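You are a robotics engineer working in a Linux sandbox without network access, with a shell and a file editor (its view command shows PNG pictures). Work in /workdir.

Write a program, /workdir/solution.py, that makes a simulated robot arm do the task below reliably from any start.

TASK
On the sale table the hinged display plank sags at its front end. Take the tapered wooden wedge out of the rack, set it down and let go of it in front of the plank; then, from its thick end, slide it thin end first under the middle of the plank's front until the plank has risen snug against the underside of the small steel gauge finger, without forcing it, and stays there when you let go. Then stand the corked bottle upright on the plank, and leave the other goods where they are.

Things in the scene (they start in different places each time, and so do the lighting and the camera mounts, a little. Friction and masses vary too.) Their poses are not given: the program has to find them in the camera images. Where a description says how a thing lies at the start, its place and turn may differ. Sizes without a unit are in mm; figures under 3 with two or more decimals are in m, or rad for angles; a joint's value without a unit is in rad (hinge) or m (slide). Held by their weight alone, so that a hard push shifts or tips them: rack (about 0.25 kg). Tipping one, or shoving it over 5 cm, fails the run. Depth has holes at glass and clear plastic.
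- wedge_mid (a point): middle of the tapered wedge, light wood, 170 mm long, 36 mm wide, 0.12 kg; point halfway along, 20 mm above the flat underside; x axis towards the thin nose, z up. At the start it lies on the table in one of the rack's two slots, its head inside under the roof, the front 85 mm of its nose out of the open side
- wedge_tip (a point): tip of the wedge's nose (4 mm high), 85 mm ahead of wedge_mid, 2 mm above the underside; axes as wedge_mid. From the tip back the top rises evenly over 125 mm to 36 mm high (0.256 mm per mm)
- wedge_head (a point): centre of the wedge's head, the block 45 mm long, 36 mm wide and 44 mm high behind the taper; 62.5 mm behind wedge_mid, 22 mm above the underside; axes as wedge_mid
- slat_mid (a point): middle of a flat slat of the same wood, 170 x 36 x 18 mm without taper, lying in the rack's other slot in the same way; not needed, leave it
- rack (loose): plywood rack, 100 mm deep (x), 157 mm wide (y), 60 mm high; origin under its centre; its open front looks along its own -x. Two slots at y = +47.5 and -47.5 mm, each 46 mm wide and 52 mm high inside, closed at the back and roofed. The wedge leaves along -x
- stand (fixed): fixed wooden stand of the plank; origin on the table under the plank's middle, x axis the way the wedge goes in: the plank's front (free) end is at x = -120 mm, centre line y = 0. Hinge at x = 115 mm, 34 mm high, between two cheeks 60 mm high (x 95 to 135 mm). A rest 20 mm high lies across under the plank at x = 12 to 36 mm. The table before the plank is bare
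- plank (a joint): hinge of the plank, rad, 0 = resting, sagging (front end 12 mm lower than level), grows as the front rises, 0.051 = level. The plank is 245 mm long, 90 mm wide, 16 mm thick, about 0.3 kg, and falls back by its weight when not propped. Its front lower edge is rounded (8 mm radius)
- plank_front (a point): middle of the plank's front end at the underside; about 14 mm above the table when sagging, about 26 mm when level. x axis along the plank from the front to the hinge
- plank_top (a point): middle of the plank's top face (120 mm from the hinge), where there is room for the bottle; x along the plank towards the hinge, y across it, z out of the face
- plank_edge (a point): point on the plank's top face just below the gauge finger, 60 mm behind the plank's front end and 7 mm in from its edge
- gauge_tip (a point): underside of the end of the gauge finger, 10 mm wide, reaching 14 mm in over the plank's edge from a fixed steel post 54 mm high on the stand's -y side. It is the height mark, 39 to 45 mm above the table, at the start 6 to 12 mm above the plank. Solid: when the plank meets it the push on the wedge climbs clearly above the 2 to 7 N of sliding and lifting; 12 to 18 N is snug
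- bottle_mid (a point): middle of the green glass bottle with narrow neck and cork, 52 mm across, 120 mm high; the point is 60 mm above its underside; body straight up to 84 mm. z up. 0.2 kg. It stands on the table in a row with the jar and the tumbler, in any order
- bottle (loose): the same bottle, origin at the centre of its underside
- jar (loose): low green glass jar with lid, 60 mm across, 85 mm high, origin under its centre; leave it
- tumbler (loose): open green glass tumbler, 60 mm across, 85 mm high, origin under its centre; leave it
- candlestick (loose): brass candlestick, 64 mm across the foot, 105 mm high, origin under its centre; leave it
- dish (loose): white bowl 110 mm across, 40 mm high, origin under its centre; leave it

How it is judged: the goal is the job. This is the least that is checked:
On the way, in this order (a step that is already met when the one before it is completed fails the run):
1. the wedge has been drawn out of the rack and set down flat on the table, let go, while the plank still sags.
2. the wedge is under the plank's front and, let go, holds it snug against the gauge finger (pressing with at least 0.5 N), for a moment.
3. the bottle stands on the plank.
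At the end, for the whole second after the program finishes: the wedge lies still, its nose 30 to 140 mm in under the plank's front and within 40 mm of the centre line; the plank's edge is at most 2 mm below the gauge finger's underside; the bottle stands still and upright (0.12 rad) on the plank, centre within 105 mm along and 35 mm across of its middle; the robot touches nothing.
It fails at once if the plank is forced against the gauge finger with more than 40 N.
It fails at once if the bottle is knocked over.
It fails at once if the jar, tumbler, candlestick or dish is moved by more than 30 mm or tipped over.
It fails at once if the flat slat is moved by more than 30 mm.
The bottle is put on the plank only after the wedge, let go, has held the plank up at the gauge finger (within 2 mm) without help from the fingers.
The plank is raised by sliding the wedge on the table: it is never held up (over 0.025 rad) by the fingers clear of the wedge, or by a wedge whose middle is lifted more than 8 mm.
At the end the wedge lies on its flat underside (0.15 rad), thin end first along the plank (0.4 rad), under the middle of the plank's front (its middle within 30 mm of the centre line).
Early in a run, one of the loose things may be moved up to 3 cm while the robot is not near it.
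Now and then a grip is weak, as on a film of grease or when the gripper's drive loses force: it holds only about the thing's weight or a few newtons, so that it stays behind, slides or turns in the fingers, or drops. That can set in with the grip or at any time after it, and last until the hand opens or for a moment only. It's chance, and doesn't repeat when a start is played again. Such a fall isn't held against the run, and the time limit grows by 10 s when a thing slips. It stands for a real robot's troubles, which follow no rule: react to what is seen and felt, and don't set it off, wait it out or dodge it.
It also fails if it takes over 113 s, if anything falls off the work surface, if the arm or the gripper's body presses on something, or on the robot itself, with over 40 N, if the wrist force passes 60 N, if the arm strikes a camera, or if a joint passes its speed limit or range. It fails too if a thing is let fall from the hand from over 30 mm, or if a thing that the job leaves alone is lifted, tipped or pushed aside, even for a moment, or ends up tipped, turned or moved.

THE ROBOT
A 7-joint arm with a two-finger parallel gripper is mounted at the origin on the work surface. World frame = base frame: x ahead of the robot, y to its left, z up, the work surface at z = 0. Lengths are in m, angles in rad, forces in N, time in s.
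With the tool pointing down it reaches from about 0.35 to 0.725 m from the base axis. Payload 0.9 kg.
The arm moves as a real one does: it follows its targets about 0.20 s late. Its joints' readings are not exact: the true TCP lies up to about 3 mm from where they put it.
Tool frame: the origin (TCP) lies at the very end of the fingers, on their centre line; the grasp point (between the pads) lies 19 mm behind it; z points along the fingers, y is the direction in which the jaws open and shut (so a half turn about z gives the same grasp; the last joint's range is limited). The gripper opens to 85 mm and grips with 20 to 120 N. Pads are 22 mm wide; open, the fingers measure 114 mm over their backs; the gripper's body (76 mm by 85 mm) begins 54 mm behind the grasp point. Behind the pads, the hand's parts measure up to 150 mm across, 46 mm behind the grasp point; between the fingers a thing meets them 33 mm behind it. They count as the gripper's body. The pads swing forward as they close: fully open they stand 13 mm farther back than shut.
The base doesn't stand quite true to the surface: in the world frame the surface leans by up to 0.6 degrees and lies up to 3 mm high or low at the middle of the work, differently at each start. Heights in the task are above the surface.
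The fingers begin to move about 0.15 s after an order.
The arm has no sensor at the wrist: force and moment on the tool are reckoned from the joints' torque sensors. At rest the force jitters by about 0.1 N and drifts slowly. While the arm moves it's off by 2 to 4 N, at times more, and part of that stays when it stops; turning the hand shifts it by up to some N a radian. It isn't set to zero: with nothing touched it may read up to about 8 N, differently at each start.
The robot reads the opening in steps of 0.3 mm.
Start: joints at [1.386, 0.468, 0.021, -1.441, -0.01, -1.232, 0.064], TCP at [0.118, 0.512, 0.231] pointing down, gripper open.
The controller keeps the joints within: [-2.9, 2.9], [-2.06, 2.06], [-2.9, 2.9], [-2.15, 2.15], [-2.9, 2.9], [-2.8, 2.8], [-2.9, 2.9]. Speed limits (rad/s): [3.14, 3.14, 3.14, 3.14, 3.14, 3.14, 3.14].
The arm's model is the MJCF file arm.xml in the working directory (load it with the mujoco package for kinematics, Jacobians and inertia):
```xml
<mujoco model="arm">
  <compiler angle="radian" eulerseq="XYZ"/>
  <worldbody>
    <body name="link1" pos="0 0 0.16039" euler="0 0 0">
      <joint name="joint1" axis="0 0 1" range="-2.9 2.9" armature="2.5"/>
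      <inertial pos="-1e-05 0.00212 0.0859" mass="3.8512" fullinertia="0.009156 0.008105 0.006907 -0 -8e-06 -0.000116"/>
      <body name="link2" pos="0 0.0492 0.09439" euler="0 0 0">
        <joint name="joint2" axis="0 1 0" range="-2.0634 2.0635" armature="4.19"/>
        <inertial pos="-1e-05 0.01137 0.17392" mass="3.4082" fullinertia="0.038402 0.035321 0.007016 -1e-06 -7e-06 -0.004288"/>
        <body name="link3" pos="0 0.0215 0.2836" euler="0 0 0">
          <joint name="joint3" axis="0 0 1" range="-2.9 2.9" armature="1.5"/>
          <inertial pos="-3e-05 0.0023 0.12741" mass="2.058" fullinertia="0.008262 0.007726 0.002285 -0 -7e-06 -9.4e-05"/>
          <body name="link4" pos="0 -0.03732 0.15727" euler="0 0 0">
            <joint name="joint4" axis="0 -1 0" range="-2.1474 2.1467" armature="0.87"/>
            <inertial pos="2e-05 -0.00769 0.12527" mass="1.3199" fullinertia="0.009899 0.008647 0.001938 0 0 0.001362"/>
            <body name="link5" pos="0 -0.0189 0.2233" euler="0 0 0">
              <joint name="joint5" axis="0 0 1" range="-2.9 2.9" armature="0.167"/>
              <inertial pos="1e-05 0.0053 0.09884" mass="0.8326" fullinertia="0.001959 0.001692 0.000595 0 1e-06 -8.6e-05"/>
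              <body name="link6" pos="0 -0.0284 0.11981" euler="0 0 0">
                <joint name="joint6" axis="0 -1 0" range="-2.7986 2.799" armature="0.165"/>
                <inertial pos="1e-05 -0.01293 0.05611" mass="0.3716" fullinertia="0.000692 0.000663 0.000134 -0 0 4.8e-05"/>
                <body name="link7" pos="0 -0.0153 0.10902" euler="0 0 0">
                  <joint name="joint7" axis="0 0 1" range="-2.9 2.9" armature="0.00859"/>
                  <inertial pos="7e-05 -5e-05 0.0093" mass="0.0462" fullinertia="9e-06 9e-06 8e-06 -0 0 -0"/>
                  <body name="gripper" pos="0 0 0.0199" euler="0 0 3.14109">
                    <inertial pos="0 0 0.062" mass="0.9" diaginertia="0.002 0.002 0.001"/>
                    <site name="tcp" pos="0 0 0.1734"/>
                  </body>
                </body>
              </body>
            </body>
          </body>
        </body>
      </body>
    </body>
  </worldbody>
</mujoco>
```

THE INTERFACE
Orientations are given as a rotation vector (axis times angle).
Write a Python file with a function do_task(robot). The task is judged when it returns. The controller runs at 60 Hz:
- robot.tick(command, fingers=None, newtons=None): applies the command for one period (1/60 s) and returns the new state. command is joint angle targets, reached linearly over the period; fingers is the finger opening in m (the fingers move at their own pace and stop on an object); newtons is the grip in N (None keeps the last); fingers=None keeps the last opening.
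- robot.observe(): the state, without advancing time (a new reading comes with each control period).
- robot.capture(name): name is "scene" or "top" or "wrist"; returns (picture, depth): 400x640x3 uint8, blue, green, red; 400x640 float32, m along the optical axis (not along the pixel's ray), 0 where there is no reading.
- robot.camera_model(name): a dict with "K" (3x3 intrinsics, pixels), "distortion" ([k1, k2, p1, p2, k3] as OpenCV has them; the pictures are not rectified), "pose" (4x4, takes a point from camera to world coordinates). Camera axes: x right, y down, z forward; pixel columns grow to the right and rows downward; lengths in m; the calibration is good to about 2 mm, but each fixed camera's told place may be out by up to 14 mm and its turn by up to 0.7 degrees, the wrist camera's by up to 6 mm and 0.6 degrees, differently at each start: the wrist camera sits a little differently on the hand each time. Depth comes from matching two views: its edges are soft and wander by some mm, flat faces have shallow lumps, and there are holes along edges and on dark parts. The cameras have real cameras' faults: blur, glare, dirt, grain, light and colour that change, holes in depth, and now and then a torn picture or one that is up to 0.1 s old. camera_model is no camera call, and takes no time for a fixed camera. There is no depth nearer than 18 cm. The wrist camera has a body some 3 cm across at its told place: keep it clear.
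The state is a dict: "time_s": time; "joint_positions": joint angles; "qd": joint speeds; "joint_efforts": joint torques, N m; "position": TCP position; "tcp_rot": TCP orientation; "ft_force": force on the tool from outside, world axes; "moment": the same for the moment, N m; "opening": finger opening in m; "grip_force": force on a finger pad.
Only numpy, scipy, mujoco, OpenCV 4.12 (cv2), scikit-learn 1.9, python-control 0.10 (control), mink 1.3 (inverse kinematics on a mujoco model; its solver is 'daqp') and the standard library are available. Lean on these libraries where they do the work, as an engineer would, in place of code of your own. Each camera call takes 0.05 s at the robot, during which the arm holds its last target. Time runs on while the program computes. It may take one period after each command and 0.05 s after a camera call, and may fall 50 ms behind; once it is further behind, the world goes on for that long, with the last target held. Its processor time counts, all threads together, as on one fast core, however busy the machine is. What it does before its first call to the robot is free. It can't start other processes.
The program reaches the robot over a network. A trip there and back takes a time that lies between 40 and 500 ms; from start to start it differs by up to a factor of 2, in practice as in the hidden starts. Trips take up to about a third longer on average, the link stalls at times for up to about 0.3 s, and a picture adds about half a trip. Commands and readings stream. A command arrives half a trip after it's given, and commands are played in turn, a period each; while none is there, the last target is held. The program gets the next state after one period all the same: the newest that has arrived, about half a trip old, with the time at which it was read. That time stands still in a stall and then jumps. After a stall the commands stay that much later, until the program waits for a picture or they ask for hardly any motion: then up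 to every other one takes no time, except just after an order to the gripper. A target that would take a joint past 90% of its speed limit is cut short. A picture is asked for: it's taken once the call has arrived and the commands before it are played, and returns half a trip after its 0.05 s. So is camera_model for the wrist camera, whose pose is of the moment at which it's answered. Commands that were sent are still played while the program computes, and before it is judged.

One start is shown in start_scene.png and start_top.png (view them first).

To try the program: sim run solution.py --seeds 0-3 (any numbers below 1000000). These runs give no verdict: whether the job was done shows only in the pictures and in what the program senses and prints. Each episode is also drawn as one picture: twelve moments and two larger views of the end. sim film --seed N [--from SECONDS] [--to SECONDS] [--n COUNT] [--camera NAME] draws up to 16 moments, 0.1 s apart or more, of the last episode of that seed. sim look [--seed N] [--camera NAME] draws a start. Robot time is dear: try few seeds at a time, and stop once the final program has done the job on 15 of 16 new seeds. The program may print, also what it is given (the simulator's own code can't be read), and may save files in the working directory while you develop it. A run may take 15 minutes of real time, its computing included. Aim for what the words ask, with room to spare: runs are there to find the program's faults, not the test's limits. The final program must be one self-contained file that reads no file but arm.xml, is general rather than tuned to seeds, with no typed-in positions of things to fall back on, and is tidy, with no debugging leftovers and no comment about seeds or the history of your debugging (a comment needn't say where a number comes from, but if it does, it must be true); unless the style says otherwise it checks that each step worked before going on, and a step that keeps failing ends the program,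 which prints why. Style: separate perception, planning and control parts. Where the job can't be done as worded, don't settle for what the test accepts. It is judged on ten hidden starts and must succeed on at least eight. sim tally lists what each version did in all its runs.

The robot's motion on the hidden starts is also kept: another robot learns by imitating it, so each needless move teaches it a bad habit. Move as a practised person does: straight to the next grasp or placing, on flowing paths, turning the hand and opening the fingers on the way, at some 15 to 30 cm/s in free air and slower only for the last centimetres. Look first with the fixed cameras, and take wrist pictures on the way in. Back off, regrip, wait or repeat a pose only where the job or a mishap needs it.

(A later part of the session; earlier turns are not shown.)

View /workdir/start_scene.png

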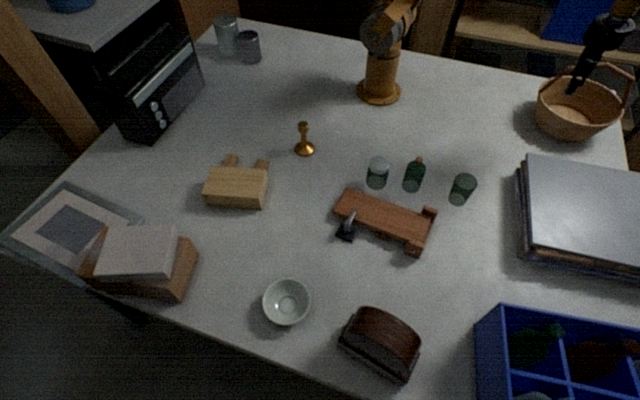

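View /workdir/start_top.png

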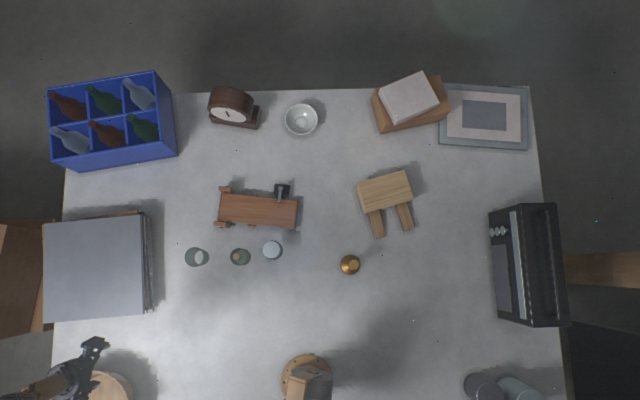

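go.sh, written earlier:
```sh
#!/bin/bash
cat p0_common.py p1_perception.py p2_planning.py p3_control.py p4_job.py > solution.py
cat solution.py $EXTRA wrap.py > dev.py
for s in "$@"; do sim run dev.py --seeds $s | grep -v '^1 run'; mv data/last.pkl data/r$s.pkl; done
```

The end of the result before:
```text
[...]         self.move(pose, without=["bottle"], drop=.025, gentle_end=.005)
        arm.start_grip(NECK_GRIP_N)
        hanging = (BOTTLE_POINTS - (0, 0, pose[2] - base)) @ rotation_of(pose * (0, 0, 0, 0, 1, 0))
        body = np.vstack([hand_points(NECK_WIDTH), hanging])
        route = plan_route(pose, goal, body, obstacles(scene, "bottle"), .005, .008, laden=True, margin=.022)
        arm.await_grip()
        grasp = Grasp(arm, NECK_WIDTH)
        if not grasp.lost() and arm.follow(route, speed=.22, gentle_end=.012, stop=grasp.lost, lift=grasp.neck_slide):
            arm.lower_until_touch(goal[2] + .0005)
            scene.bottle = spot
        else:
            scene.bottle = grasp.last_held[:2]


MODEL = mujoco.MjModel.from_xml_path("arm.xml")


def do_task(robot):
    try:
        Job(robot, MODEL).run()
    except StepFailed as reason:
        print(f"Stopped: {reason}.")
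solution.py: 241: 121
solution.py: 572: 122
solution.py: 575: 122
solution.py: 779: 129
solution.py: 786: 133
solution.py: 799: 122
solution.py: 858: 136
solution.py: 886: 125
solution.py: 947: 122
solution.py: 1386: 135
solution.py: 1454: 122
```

```bash
cd /workdir && ./go.sh && wc -l solution.py && sed -n 1,520p solution.py
```

```bash
cd /workdir && sed -n 520,1000p solution.py
```

```bash
cd /workdir && sed -n 1000,1500p solution.py
```

```text
1486 solution.py
"""Prop a sagging plank with a wedge, then stand a bottle on it.

The file has four parts: perception (pictures to poses), planning (poses to
collision-free paths), control (paths to joint targets) and the job, which
strings the steps together and checks each of them.

Conventions: metres, radians, newtons. A place is (x, y, yaw) on the table. A
pose is (x, y, height above the table, yaw, pitch, roll). Frames:
  hand   origin at the TCP, z up along the fingers, x towards the wrist camera
  wedge  origin under the tip, x towards the head
  rack   origin under its centre, x into the slots
  lane   origin under the middle of the plank's front, x away from the plank
so a hand that holds or pushes the wedge has the wedge's yaw.
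"""
import functools
import itertools
from collections import deque, namedtuple
from dataclasses import dataclass, field

import cv2
import mink
import mujoco
import numpy as np
from scipy.ndimage import gaussian_filter1d
from scipy.optimize import least_squares
from scipy.spatial import ConvexHull
from scipy.spatial.transform import Rotation

cv2.setNumThreads(1)


class StepFailed(Exception):
    """A step of the job cannot be completed."""


# =============================================================================
# The things and their geometry
# =============================================================================

# A shape is a list of blocks: x from, x to, y from, y to, top at each end of x.
WEDGE = [(0, .125, -.018, .018, .004, .036), (.125, .170, -.018, .018, .044, .044)]
SLAT = [(0, .170, -.018, .018, .018, .018)]
RACK = [(-.05, .05, -.0785, .0785, .060, .060)]
PLANK = [(-.245, 0, -.045, .045, .0425, .030)]
CHEEKS = [(-.255, -.215, .046, .060, .060, .060), (-.255, -.215, -.060, -.046, .060, .060)]
GAUGE = [(-.066, -.054, .031, .080, .054, .054), (-.086, -.034, .052, .102, .010, .010)]

WEDGE_LENGTH, WEDGE_WIDTH, WEDGE_SLOPE = .170, .036, .256
RACK_MOUTH, SLOT_Y, SLOT_WIDTH, NOSE_OUT = -.05, .0475, .046, .085
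HINGE_X, GAUGE_X, PLANK_MIDDLE_X = -.235, -.060, -.115
PLANK_LEVEL_TOP, PLANK_RADIUS = .042, .008
GAUGE_RANGE, GAUGE_THICKNESS = (.039, .045), .010
BOTTLE_HEIGHT, BOTTLE_RADIUS, BOTTLE_SHOULDER, NECK_WIDTH = .120, .026, .084, .020

RING = np.array([(np.cos(a), np.sin(a)) for a in np.arange(16) * np.pi / 8])


def wrap(angle):
    return (angle + np.pi) % (2 * np.pi) - np.pi


def from_frame(frame, local):
    """Points (x, y) or places (x, y, yaw) given in a frame, in its parent's."""
    out = np.array(local, float)
    c, s = np.cos(frame[2]), np.sin(frame[2])
    out[..., :2] = out[..., :2] @ [[c, s], [-s, c]] + frame[:2]
    out[..., 2:] += frame[2]
    return out


def to_frame(frame, outer):
    """The inverse of from_frame."""
    out = np.array(outer, float)
    c, s = np.cos(frame[2]), np.sin(frame[2])
    out[..., :2] = (out[..., :2] - frame[:2]) @ [[c, -s], [s, c]]
    out[..., 2:] = wrap(out[..., 2:] - frame[2])
    return out


def pose_at(place, height, pitch=0., roll=0.):
    """Poses above places."""
    x, y, yaw = np.moveaxis(np.asarray(place, float), -1, 0)
    return np.stack(np.broadcast_arrays(x, y, height, yaw, pitch, roll), -1)


def rotation_of(poses):
    return Rotation.from_euler("ZYX", poses[..., 3:]).as_matrix()


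@dataclass
class Scene:
    """What is known of the table, as places and (x, y) points."""
    lane: np.ndarray
    rack: np.ndarray
    wedge: np.ndarray
    slat: np.ndarray
    bottle: np.ndarray
    glasses: list
    candlestick: np.ndarray
    clutter: list = field(default_factory=list)  # (outline points, height)
    gauge_height: float = float(np.mean(GAUGE_RANGE))

    def shift(self, offset):
        """Move everything by a common (x, y) offset."""
        for item in [self.lane, self.rack, self.wedge, self.slat, self.bottle, self.candlestick,
                     *self.glasses, *(c[0] for c in self.clutter)]:
            if item is not None:
                item[..., :2] += offset

    def raised_top(self, x):
        """Height of the plank's top at lane x when it touches the gauge."""
        return PLANK_LEVEL_TOP + (self.gauge_height - PLANK_LEVEL_TOP) * (x - HINGE_X) / (GAUGE_X - HINGE_X)

    def snug_depth(self, skew=0.):
        """How far the wedge's tip is past the plank's front when the plank meets the gauge."""
        edge_centre = self.raised_top(-PLANK_RADIUS) - PLANK_RADIUS
        under_centre = edge_centre - PLANK_RADIUS * np.hypot(1, WEDGE_SLOPE)
        return ((under_centre - WEDGE[0][4]) / WEDGE_SLOPE + PLANK_RADIUS / np.cos(skew)
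                - WEDGE_WIDTH / 4 * abs(np.tan(skew)))

    def wedge_in_rack(self):
        """Length of the wedge that is under the rack's roof; negative once it is out."""
        corners = from_frame(self.wedge, [(WEDGE_LENGTH, WEDGE_WIDTH / 2), (WEDGE_LENGTH, -WEDGE_WIDTH / 2)])
        x, y = to_frame(self.rack, corners).T
        return x.max() - RACK_MOUTH if np.abs(y).max() < RACK[0][3] and x.max() < RACK[0][1] else -np.inf


# =============================================================================
# Perception
# =============================================================================

class Camera:
    """A camera's lens: pixels to rays and back."""

    def __init__(self, model):
        self.K, self.distortion, self.pose = (np.array(model[k], float) for k in ("K", "distortion", "pose"))
        coarse = np.dstack(np.meshgrid(np.arange(-4, 648, 8) - .5, np.arange(-4, 408, 8) - .5))
        rays = self.rays_at(coarse.reshape(-1, 2)).reshape(*coarse.shape[:2], 3).astype(np.float32)
        self.rays = cv2.resize(rays, None, fx=8, fy=8)[8:408, 8:648]

    def rays_at(self, pixels):
        flat = cv2.undistortPoints(np.array(pixels, float).reshape(-1, 1, 2), self.K, self.distortion)
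        return np.c_[flat[:, 0], np.ones(len(flat))]

    def pixels_of(self, points):
        """Pixels of points given in the camera's frame."""
        flat = points[..., :2] / points[..., 2:]
        r2 = (flat ** 2).sum(-1, keepdims=True)
        k1, k2, _, _, k3 = self.distortion
        return flat * (1 + r2 * (k1 + r2 * (k2 + r2 * k3))) * np.diag(self.K)[:2] + self.K[:2, 2]


class WristMount:
    """The wrist camera's pose in the tool frame, corrected by where it sees the open fingertips."""

    # Tool-frame position of the tips' silhouette: near corner, inner edges, and their depth.
    TIP_X, TIP_Y, TIP_Z = .0092, .0431, -.0135

    def __init__(self, camera, tool_pose):
        self.camera = camera
        self.told = np.linalg.inv(tool_pose) @ camera.pose
        self.shifts = []

    @property
    def pose(self):
        pose = self.told.copy()
        if self.shifts:
            pose[:3, 3] += np.median(self.shifts, axis=0)
        return pose

    def _expected(self, shift):
        """Columns of the two inner edges and rows of the two tips."""
        points = np.array([(-.007, -self.TIP_Y, self.TIP_Z), (-.007, self.TIP_Y, self.TIP_Z),
                           (self.TIP_X, -self.TIP_Y, self.TIP_Z), (self.TIP_X, self.TIP_Y, self.TIP_Z)])
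        px = self.camera.pixels_of((points - self.told[:3, 3] - shift) @ self.told[:3, :3])
        return np.r_[px[:2, 0], px[2:, 1]]

    def calibrate(self, picture):
        """Use a picture taken with the fingers fully open, unless its edges make no sense."""
        grey = cv2.GaussianBlur(cv2.medianBlur(picture, 3).mean(2, dtype=np.float32), (0, 0), 1)
        across, down = cv2.Sobel(grey, cv2.CV_32F, 1, 0), cv2.Sobel(grey, cv2.CV_32F, 0, 1)
        left, right, row, _ = self._expected(np.zeros(3)).astype(int)
        for _ in range(2):
            rows = slice(row + 28, row + 42)
            edges = [strongest(across[rows].mean(0), left, 28), strongest(-across[rows].mean(0), right, 28)]
            left, right = np.array(edges).astype(int)
            edges += [strongest(-down[:, columns].mean(1), row, 28)
                      for columns in (slice(left - 24, left - 10), slice(right + 6, right + 20))]
            row = int(np.mean(edges[2:]))
        fit = least_squares(lambda shift: self._expected(shift) - edges, np.zeros(3), x_scale=.001)
        if np.abs(fit.fun).max() < 2.5 and np.abs(fit.x).max() < .010:
            self.shifts.append(fit.x)


def strongest(profile, centre, reach):
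    """Sub-pixel position of a profile's peak near centre."""
    start = int(np.clip(centre - reach, 1, len(profile) - 3))
    i = start + int(np.argmax(profile[start:min(int(centre + reach), len(profile) - 1)]))
    a, b, c = profile[i - 1:i + 2]
    return i + np.clip((a - c) / (2 * min(a - 2 * b + c, -1e-6)), -1, 1)


class View:
    """A depth picture as positions on the table and heights above it (NaN in holes)."""

    def __init__(self, depth, camera, pose):
        self.camera, self.pose = camera, pose
        points = (camera.rays * depth[..., None]).reshape(-1, 3) @ pose[:3, :3].T.astype(np.float32)
        points = (points + pose[:3, 3].astype(np.float32)).reshape(*depth.shape, 3)
        self.hole = depth <= 0
        self.xy = points[..., :2]
        self.in_reach = ~self.hole & (points[..., 0] > .15) & (np.hypot(points[..., 0], points[..., 1]) < .9)
        table = points[::4, ::4][self.in_reach[::4, ::4]].astype(float)
        table = table[np.abs(table[:, 2]) < .035]
        if len(table) < 300:
            raise StepFailed("the table is not in view")
        basis = np.c_[table[:, :2], np.ones(len(table))]
        self.plane = np.array([0, 0, np.percentile(table[:, 2], 35)])
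        for band in (.012, .008, .005, .004, .003):
            near = np.abs(table[:, 2] - basis @ self.plane) < band
            self.plane = np.linalg.lstsq(basis[near], table[near, 2], rcond=None)[0]
        self.centre = table[near, :2].mean(0)
        a, b, c = self.plane.astype(np.float32)
        self.height = np.where(self.hole, np.nan, points[..., 2] - a * points[..., 0] - b * points[..., 1] - c)

    def blobs(self, low, high, least, others=()):
        """Connected patches between two heights, off other (shape, place)s, as (positions, heights)."""
        mask = self.in_reach & (self.height > low) & (self.height < high)
        for shape, place in others:
            mask[mask] = ~inside(shape, to_frame(place, self.xy[mask]), .004)
        solid = cv2.morphologyEx(cv2.medianBlur(mask.astype(np.uint8), 3), cv2.MORPH_OPEN, np.ones((3, 3), np.uint8))
        _, labels, stats, _ = cv2.connectedComponentsWithStats(solid)
        for label, (u, v, w, h, area) in enumerate(stats):
            if label and area >= least:
                box = np.s_[v:v + h, u:u + w]
                patch = (labels[box] == label) & mask[box]
                yield self.xy[box][patch], self.height[box][patch]

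    def around(self, point, radius):
        """Positions and heights of the readings near a point."""
        near = ~self.hole & (np.abs(self.xy[..., 0] - point[0]) < radius) & (np.abs(self.xy[..., 1] - point[1]) < radius)
        xy, height = self.xy[near], self.height[near]
        near = np.hypot(*(xy - point[:2]).T) < radius
        return xy[near], height[near]

    def pixels_of(self, xy, height):
        z = xy @ self.plane[:2] + self.plane[2] + height
        world = np.concatenate([xy, z[..., None]], -1)
        return self.camera.pixels_of((world - self.pose[:3, 3]) @ self.pose[:3, :3])


class Table:
    """The table's plane in the robot's frame, from all views so far.

    Any view gives a rough slope; only the wrist camera gives a good height.
    """

    def __init__(self):
        self.rows, self.values = [np.array([0, 0, 1.]) / .02], [0.]
        self.plane = np.zeros(3)

    def add(self, view, from_wrist):
        self.rows += list(np.eye(3)[:2] / .006)
        self.values += list(view.plane[:2] / .006)
        if from_wrist:
            row = np.r_[view.centre, 1] / .0005
            self.rows.append(row)
            self.values.append(row @ view.plane)
        self.plane = np.linalg.lstsq(np.array(self.rows), np.array(self.values), rcond=None)[0]

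    def z(self, xy):
        return xy[..., :2] @ self.plane[:2] + self.plane[2]


def inside(shape, xy, margin=0.):
    """Which points, given in the shape's frame, are over it."""
    x, y = xy.T
    return np.any([(x > x0 - margin) & (x < x1 + margin) & (y > y0 - margin) & (y < y1 + margin)
                   for x0, x1, y0, y1, _, _ in shape], axis=0)


def shape_height(shape, xy, softness):
    """The shape's height over points in its frame, with edges blurred by softness."""
    x, y = xy.T
    height = 0.
    for x0, x1, y0, y1, top0, top1 in shape:
        cover = (np.clip(.5 + np.minimum(x - x0, x1 - x) / softness, 0, 1)
                 * np.clip(.5 + np.minimum(y - y0, y1 - y) / softness, 0, 1))
        height = height + cover * np.interp(x, (x0, x1), (top0, top1))
    return height


Fit = namedtuple("Fit", "place match seen")


def fit_shape(view, shape, guess, others=(), softness=(.016, .005)):
    """Slide and turn a shape to match a view, ignoring the readings on other (shape, place)s.

    The match is the share of the readings on the shape that have its height.
    """
    xy, height = view.around(from_frame(guess, ((shape[0][0] + shape[0][1]) / 2, 0)), .19)
    use = inside(shape, to_frame(guess, xy), softness[0] + .012) & (height < np.max(np.array(shape)[:, 4:]) + .008)
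    xy, height = xy[use], height[use]
    for other, place in others:
        use = ~inside(other, to_frame(place, xy), .004)
        xy, height = xy[use], height[use]
    step = 1 + len(xy) // 3000
    xy, height = xy[::step], height[::step]
    if len(xy) < 100:
        return Fit(guess, 0., 0)
    place = np.array(guess, float)
    for soft in softness:
        place = least_squares(lambda p: shape_height(shape, to_frame(p, xy), soft) - height, place,
                              loss="soft_l1", f_scale=.003, x_scale=(.001, .001, .01), xtol=1e-4, max_nfev=12).x
    local = to_frame(place, xy)
    on = inside(shape, local, -.004)
    errors = np.abs(shape_height(shape, local[on], .001) - height[on])
    return Fit(np.r_[place[:2], wrap(place[2])], np.mean(errors < .004) if on.any() else 0., on.sum() * step)


def outline(xy):
    """The smallest rectangle round points: its centre with the yaw of its long side, length, width."""
    centre, (a, b), degrees = cv2.minAreaRect(np.float32(xy * 1000))
    return np.r_[np.array(centre) / 1000, np.radians(degrees + 90 * (a < b))], max(a, b) / 1000, min(a, b) / 1000


def find_lane(view):
    """The stand, by its sloping plank."""
    fits = []
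    for xy, _ in view.blobs(.022, .048, least=300):
        frame, length, width = outline(xy)
        if .21 < length < .30 and .07 < width < .17:
            fits += [fit_shape(view, PLANK + CHEEKS, from_frame(frame + (0, 0, turn), (.125, 0, 0)))
                     for turn in (0, np.pi)]
    best = max(fits, key=lambda fit: fit.match, default=None)
    return best.place if best and best.match > .55 else None


def refine_lane(view, lane):
    """The stand from close by, by the plank's sides and front."""
    hinge_end = [(-.3, -.2, -.1, .1, 0, 0)]
    return fit_shape(view, PLANK, lane, [(GAUGE + hinge_end, lane)], (.03, .008, .002))


def slot_place(rack, side):
    """Where a piece lies in the rack at the start."""
    return from_frame(rack, (RACK_MOUTH - NOSE_OUT, side * SLOT_Y, 0))


def find_rack(view):
    """The rack, by its roof and the two noses that stick out of it."""
    noses = [(RACK_MOUTH - NOSE_OUT, RACK_MOUTH, y - .018, y + .018, .011, .022) for y in (SLOT_Y, -SLOT_Y)]
    found = []
    for xy, _ in view.blobs(.050, .070, least=300):
        frame, length, width = outline(xy)
        if .135 < length < .18 and .08 < width < .125:
            fit = fit_shape(view, RACK, frame + (0, 0, np.pi / 2))
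            xy, height = view.around(fit.place, .16)
            for place in (fit.place, fit.place + (0, 0, np.pi)):
                on = height[inside(noses, to_frame(place, xy))]
                found.append((fit.match * np.mean((on > .005) & (on < .03)) if len(on) else 0, place))
    score, place = max(found, key=lambda item: item[0], default=(0, None))
    return np.r_[place[:2], wrap(place[2])] if score > .4 else None


def find_pieces(view, rack):
    """Fits of the wedge and of the slat in their slots: only the wedge's nose slopes."""
    xy, height = view.around(rack, .16)
    slopes = {}
    for side in (1, -1):
        local = to_frame(slot_place(rack, side), xy)
        on = inside([(.008, .072, -.012, .012, 0, 0)], local) & (height < .035)
        slopes[side] = np.polyfit(local[on, 0], height[on], 1)[0] if on.sum() > 20 else WEDGE_SLOPE / 2
    side = max(slopes, key=slopes.get)
    return [fit_shape(view, shape, slot_place(rack, s), [(RACK, rack)], (.008, .002))
            for shape, s in ((WEDGE, side), (SLAT, -side))]


def find_wedge(view, scene):
    """The wedge lying flat anywhere in a view, first tried where it is expected."""
    others = [(RACK, scene.rack), (SLAT, scene.slat), (PLANK + GAUGE, scene.lane)]

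    def guesses():
        yield scene.wedge
        for xy, height in view.blobs(.007, .05, 100, others):
            frame, length, width = outline(xy)
            if .04 < length < .19 and .025 < width < .065:
                for end in (frame, frame + (0, 0, np.pi)):
                    low_end = np.median(height[to_frame(end, xy)[:, 0] < .006 - length / 2])
                    yield from_frame(end, (.003 - length / 2 - (low_end - WEDGE[0][4]) / WEDGE_SLOPE, 0, 0))

    for guess in guesses():
        fit = fit_shape(view, WEDGE, guess, others, (.016, .006, .002))
        if fit.match > .8 and fit.seen > 200:
            return fit.place
    return None


def head_sink(picture, camera, mount, grip):
    """How far the held wedge's head is below its place in the hand, from its apparent width.

    The hand is too near for depth. The head sinks if the wedge turns or slides in the fingers.
    """
    top = WEDGE[1][4] - grip[2]
    corners = np.array([[(x - grip[0], y, -top) for y in (-WEDGE_WIDTH / 2, WEDGE_WIDTH / 2)] for x in (.145, .135)])
    px = camera.pixels_of((corners - mount[:3, 3]) @ mount[:3, :3])
    first, last = px[..., 1].mean(1).astype(int).clip(0)
    left, right = px[..., 0].mean(0)
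    band = cv2.medianBlur(picture, 3)[first:last + 1].mean(0, dtype=np.float32) + 10
    wood = cv2.GaussianBlur((band[:, 2] - band[:, 0]) / band.sum(1), (1, 0), sigmaX=0, sigmaY=1.5).ravel()
    edge = np.gradient(wood)
    width = strongest(-edge, right, 14) - strongest(edge, left + 8, 22)
    return (-mount[2, 3] - top) * ((right - left) / width - 1)


def find_cork(view, near, radius, base=0.):
    """Position of the cork of a bottle that stands at the height base, or None."""
    top = base + BOTTLE_HEIGHT
    corks = []
    for xy, height in view.blobs(top - .010, top + .012, least=8):
        face = xy[height > np.percentile(height, 80) - .005]
        centre, size = cv2.minEnclosingCircle(np.float32(face * 1000))
        corks += [np.array(centre) / 1000] if 4 < size < 16 else []
    return min((c for c in corks if np.hypot(*(c - near[:2])) < radius),
               key=lambda c: np.hypot(*(c - near[:2])), default=None)


def find_glassware(view):
    """The bottle and the other glass things, from above: round walls that leave holes in the depth."""
    bulky = cv2.morphologyEx((view.height > .07).astype(np.uint8), cv2.MORPH_CLOSE, np.ones((3, 3), np.uint8))
    bulky = cv2.dilate(cv2.erode(bulky, np.ones((25, 25), np.uint8)), np.ones((41, 41), np.uint8))
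    glass = (view.hole | ((view.height > .07) & (view.height < .135))) & (bulky == 0)
    v, u = np.nonzero(cv2.blur(glass.astype(np.float32), (23, 23)) > .17)
    rays = view.camera.rays[v, u] @ view.pose[:3, :3].T
    origin = view.pose[:3, 3]
    spots = origin[:2] + rays[:, :2] * (view.plane[2] + .042 - origin[2]) / rays[:, 2:]
    spots = spots[(spots[:, 0] > .18) & (np.hypot(*spots.T) < .78)]

    def covered(centres, radius, height):
        px = np.rint(view.pixels_of(centres[:, None] + radius * RING, height)).astype(int)
        return glass[px[..., 1].clip(0, 399), px[..., 0].clip(0, 639)].mean(1)

    outside = covered(spots, .046, .042)
    spots, outside = spots[outside < .4], outside[outside < .4]
    wall = np.mean([covered(spots, r, h) for r, h in ((.024, .015), (.027, .045), (.027, .075))], axis=0)
    score = wall - outside / 2
    corked, closed, others = [], [], []
    while len(score) and score.max() > .55:
        distance = np.hypot(*(spots - spots[score.argmax()]).T)
        centre = spots[(distance < .015) & (score > score.max() - .08)].mean(0)
        score = np.where(distance < .05, 0, score)
        xy, height = view.around(centre, .038)
        cork = (np.abs(height - BOTTLE_HEIGHT) < .009) & (np.hypot(*(xy - centre).T) < .022)
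        lid, cup = np.abs(height - .085) < .007, np.abs(height - .104) < .007
        if cup.sum() >= 30:
            continue
        if 8 <= cork.sum() < 70:
            corked.append(xy[cork].mean(0).astype(float))
        elif lid.sum() > 120:
            others.append(outline(xy[lid])[0][:2])
        else:
            (closed if covered(centre[None], .006, .042)[0] > .9 else others).append(centre)
    # The table shows through the tumbler's mouth, so a closed thing is the bottle if no cork is seen.
    bottle, *rest = corked + closed or [None]
    return bottle, others + rest


def find_candlestick(view):
    """The candlestick, by its cup."""
    for xy, height in view.blobs(.075, .25, least=15):
        frame, length, width = outline(xy)
        top = np.percentile(height, 85)
        if .01 < width and length < .042 and abs(top - .104) < .008 and np.hypot(*frame[:2]) < .75:
            return xy[height > top - .008].mean(0).astype(float)
    return None


def refine_candlestick(view, scene):
    """The candlestick from close by, by its low conical foot; unchanged if too little of that shows."""
    xy, height = view.around(scene.candlestick, .065)
    use = (height < .022) & ~np.any([inside(SLAT, to_frame(p, xy), .004) for p in (scene.wedge, scene.slat)], axis=0)
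    xy, height = xy[use][::3], height[use][::3]
    if np.sum(height > .005) < 150:
        return scene.candlestick

    def errors(centre):
        return np.interp(np.hypot(*(xy - centre).T), (.008, .031, .033), (.019, .006, 0)) - height

    fit = least_squares(errors, xy[height > .005].mean(0).astype(float), loss="soft_l1", f_scale=.002, x_scale=.001)
    return fit.x if np.mean(np.abs(fit.fun[height > .005]) < .003) > .8 else scene.candlestick


def find_clutter(view, scene):
    """Everything else that stands on the table, as convex outlines with heights."""
    known = [scene.rack, scene.wedge, scene.slat, from_frame(scene.lane, (PLANK_MIDDLE_X, 0)),
             scene.bottle, scene.candlestick, *scene.glasses]
    clutter = []
    for xy, height in view.blobs(.014, .22, least=60):
        if not any(k is not None and np.hypot(*(xy - k[:2]).T).min() < .035 for k in known):
            clutter.append((cv2.convexHull(xy)[:, 0].astype(float), np.percentile(height, 98)))
    return clutter


def read_scene(view):
    """Everything on the table, from the top camera; raises if something needed is not found."""
    lane, rack = find_lane(view), find_rack(view)
    bottle, glasses = find_glassware(view)
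    for name, found in (("stand", lane), ("rack", rack), ("bottle", bottle)):
        if found is None:
            raise StepFailed(f"the {name} is not to be seen")
    wedge, slat = find_pieces(view, rack)
    scene = Scene(lane, rack, wedge.place, slat.place, bottle, glasses, find_candlestick(view))
    scene.clutter = find_clutter(view, scene)
    return scene


def read_gauge(view, lane):
    """Heights of the gauge's underside and of the plank's top below it, or None if hidden."""
    xy, height = view.around(from_frame(lane, (GAUGE_X, .02)), .07)
    local = to_frame(lane, xy)
```

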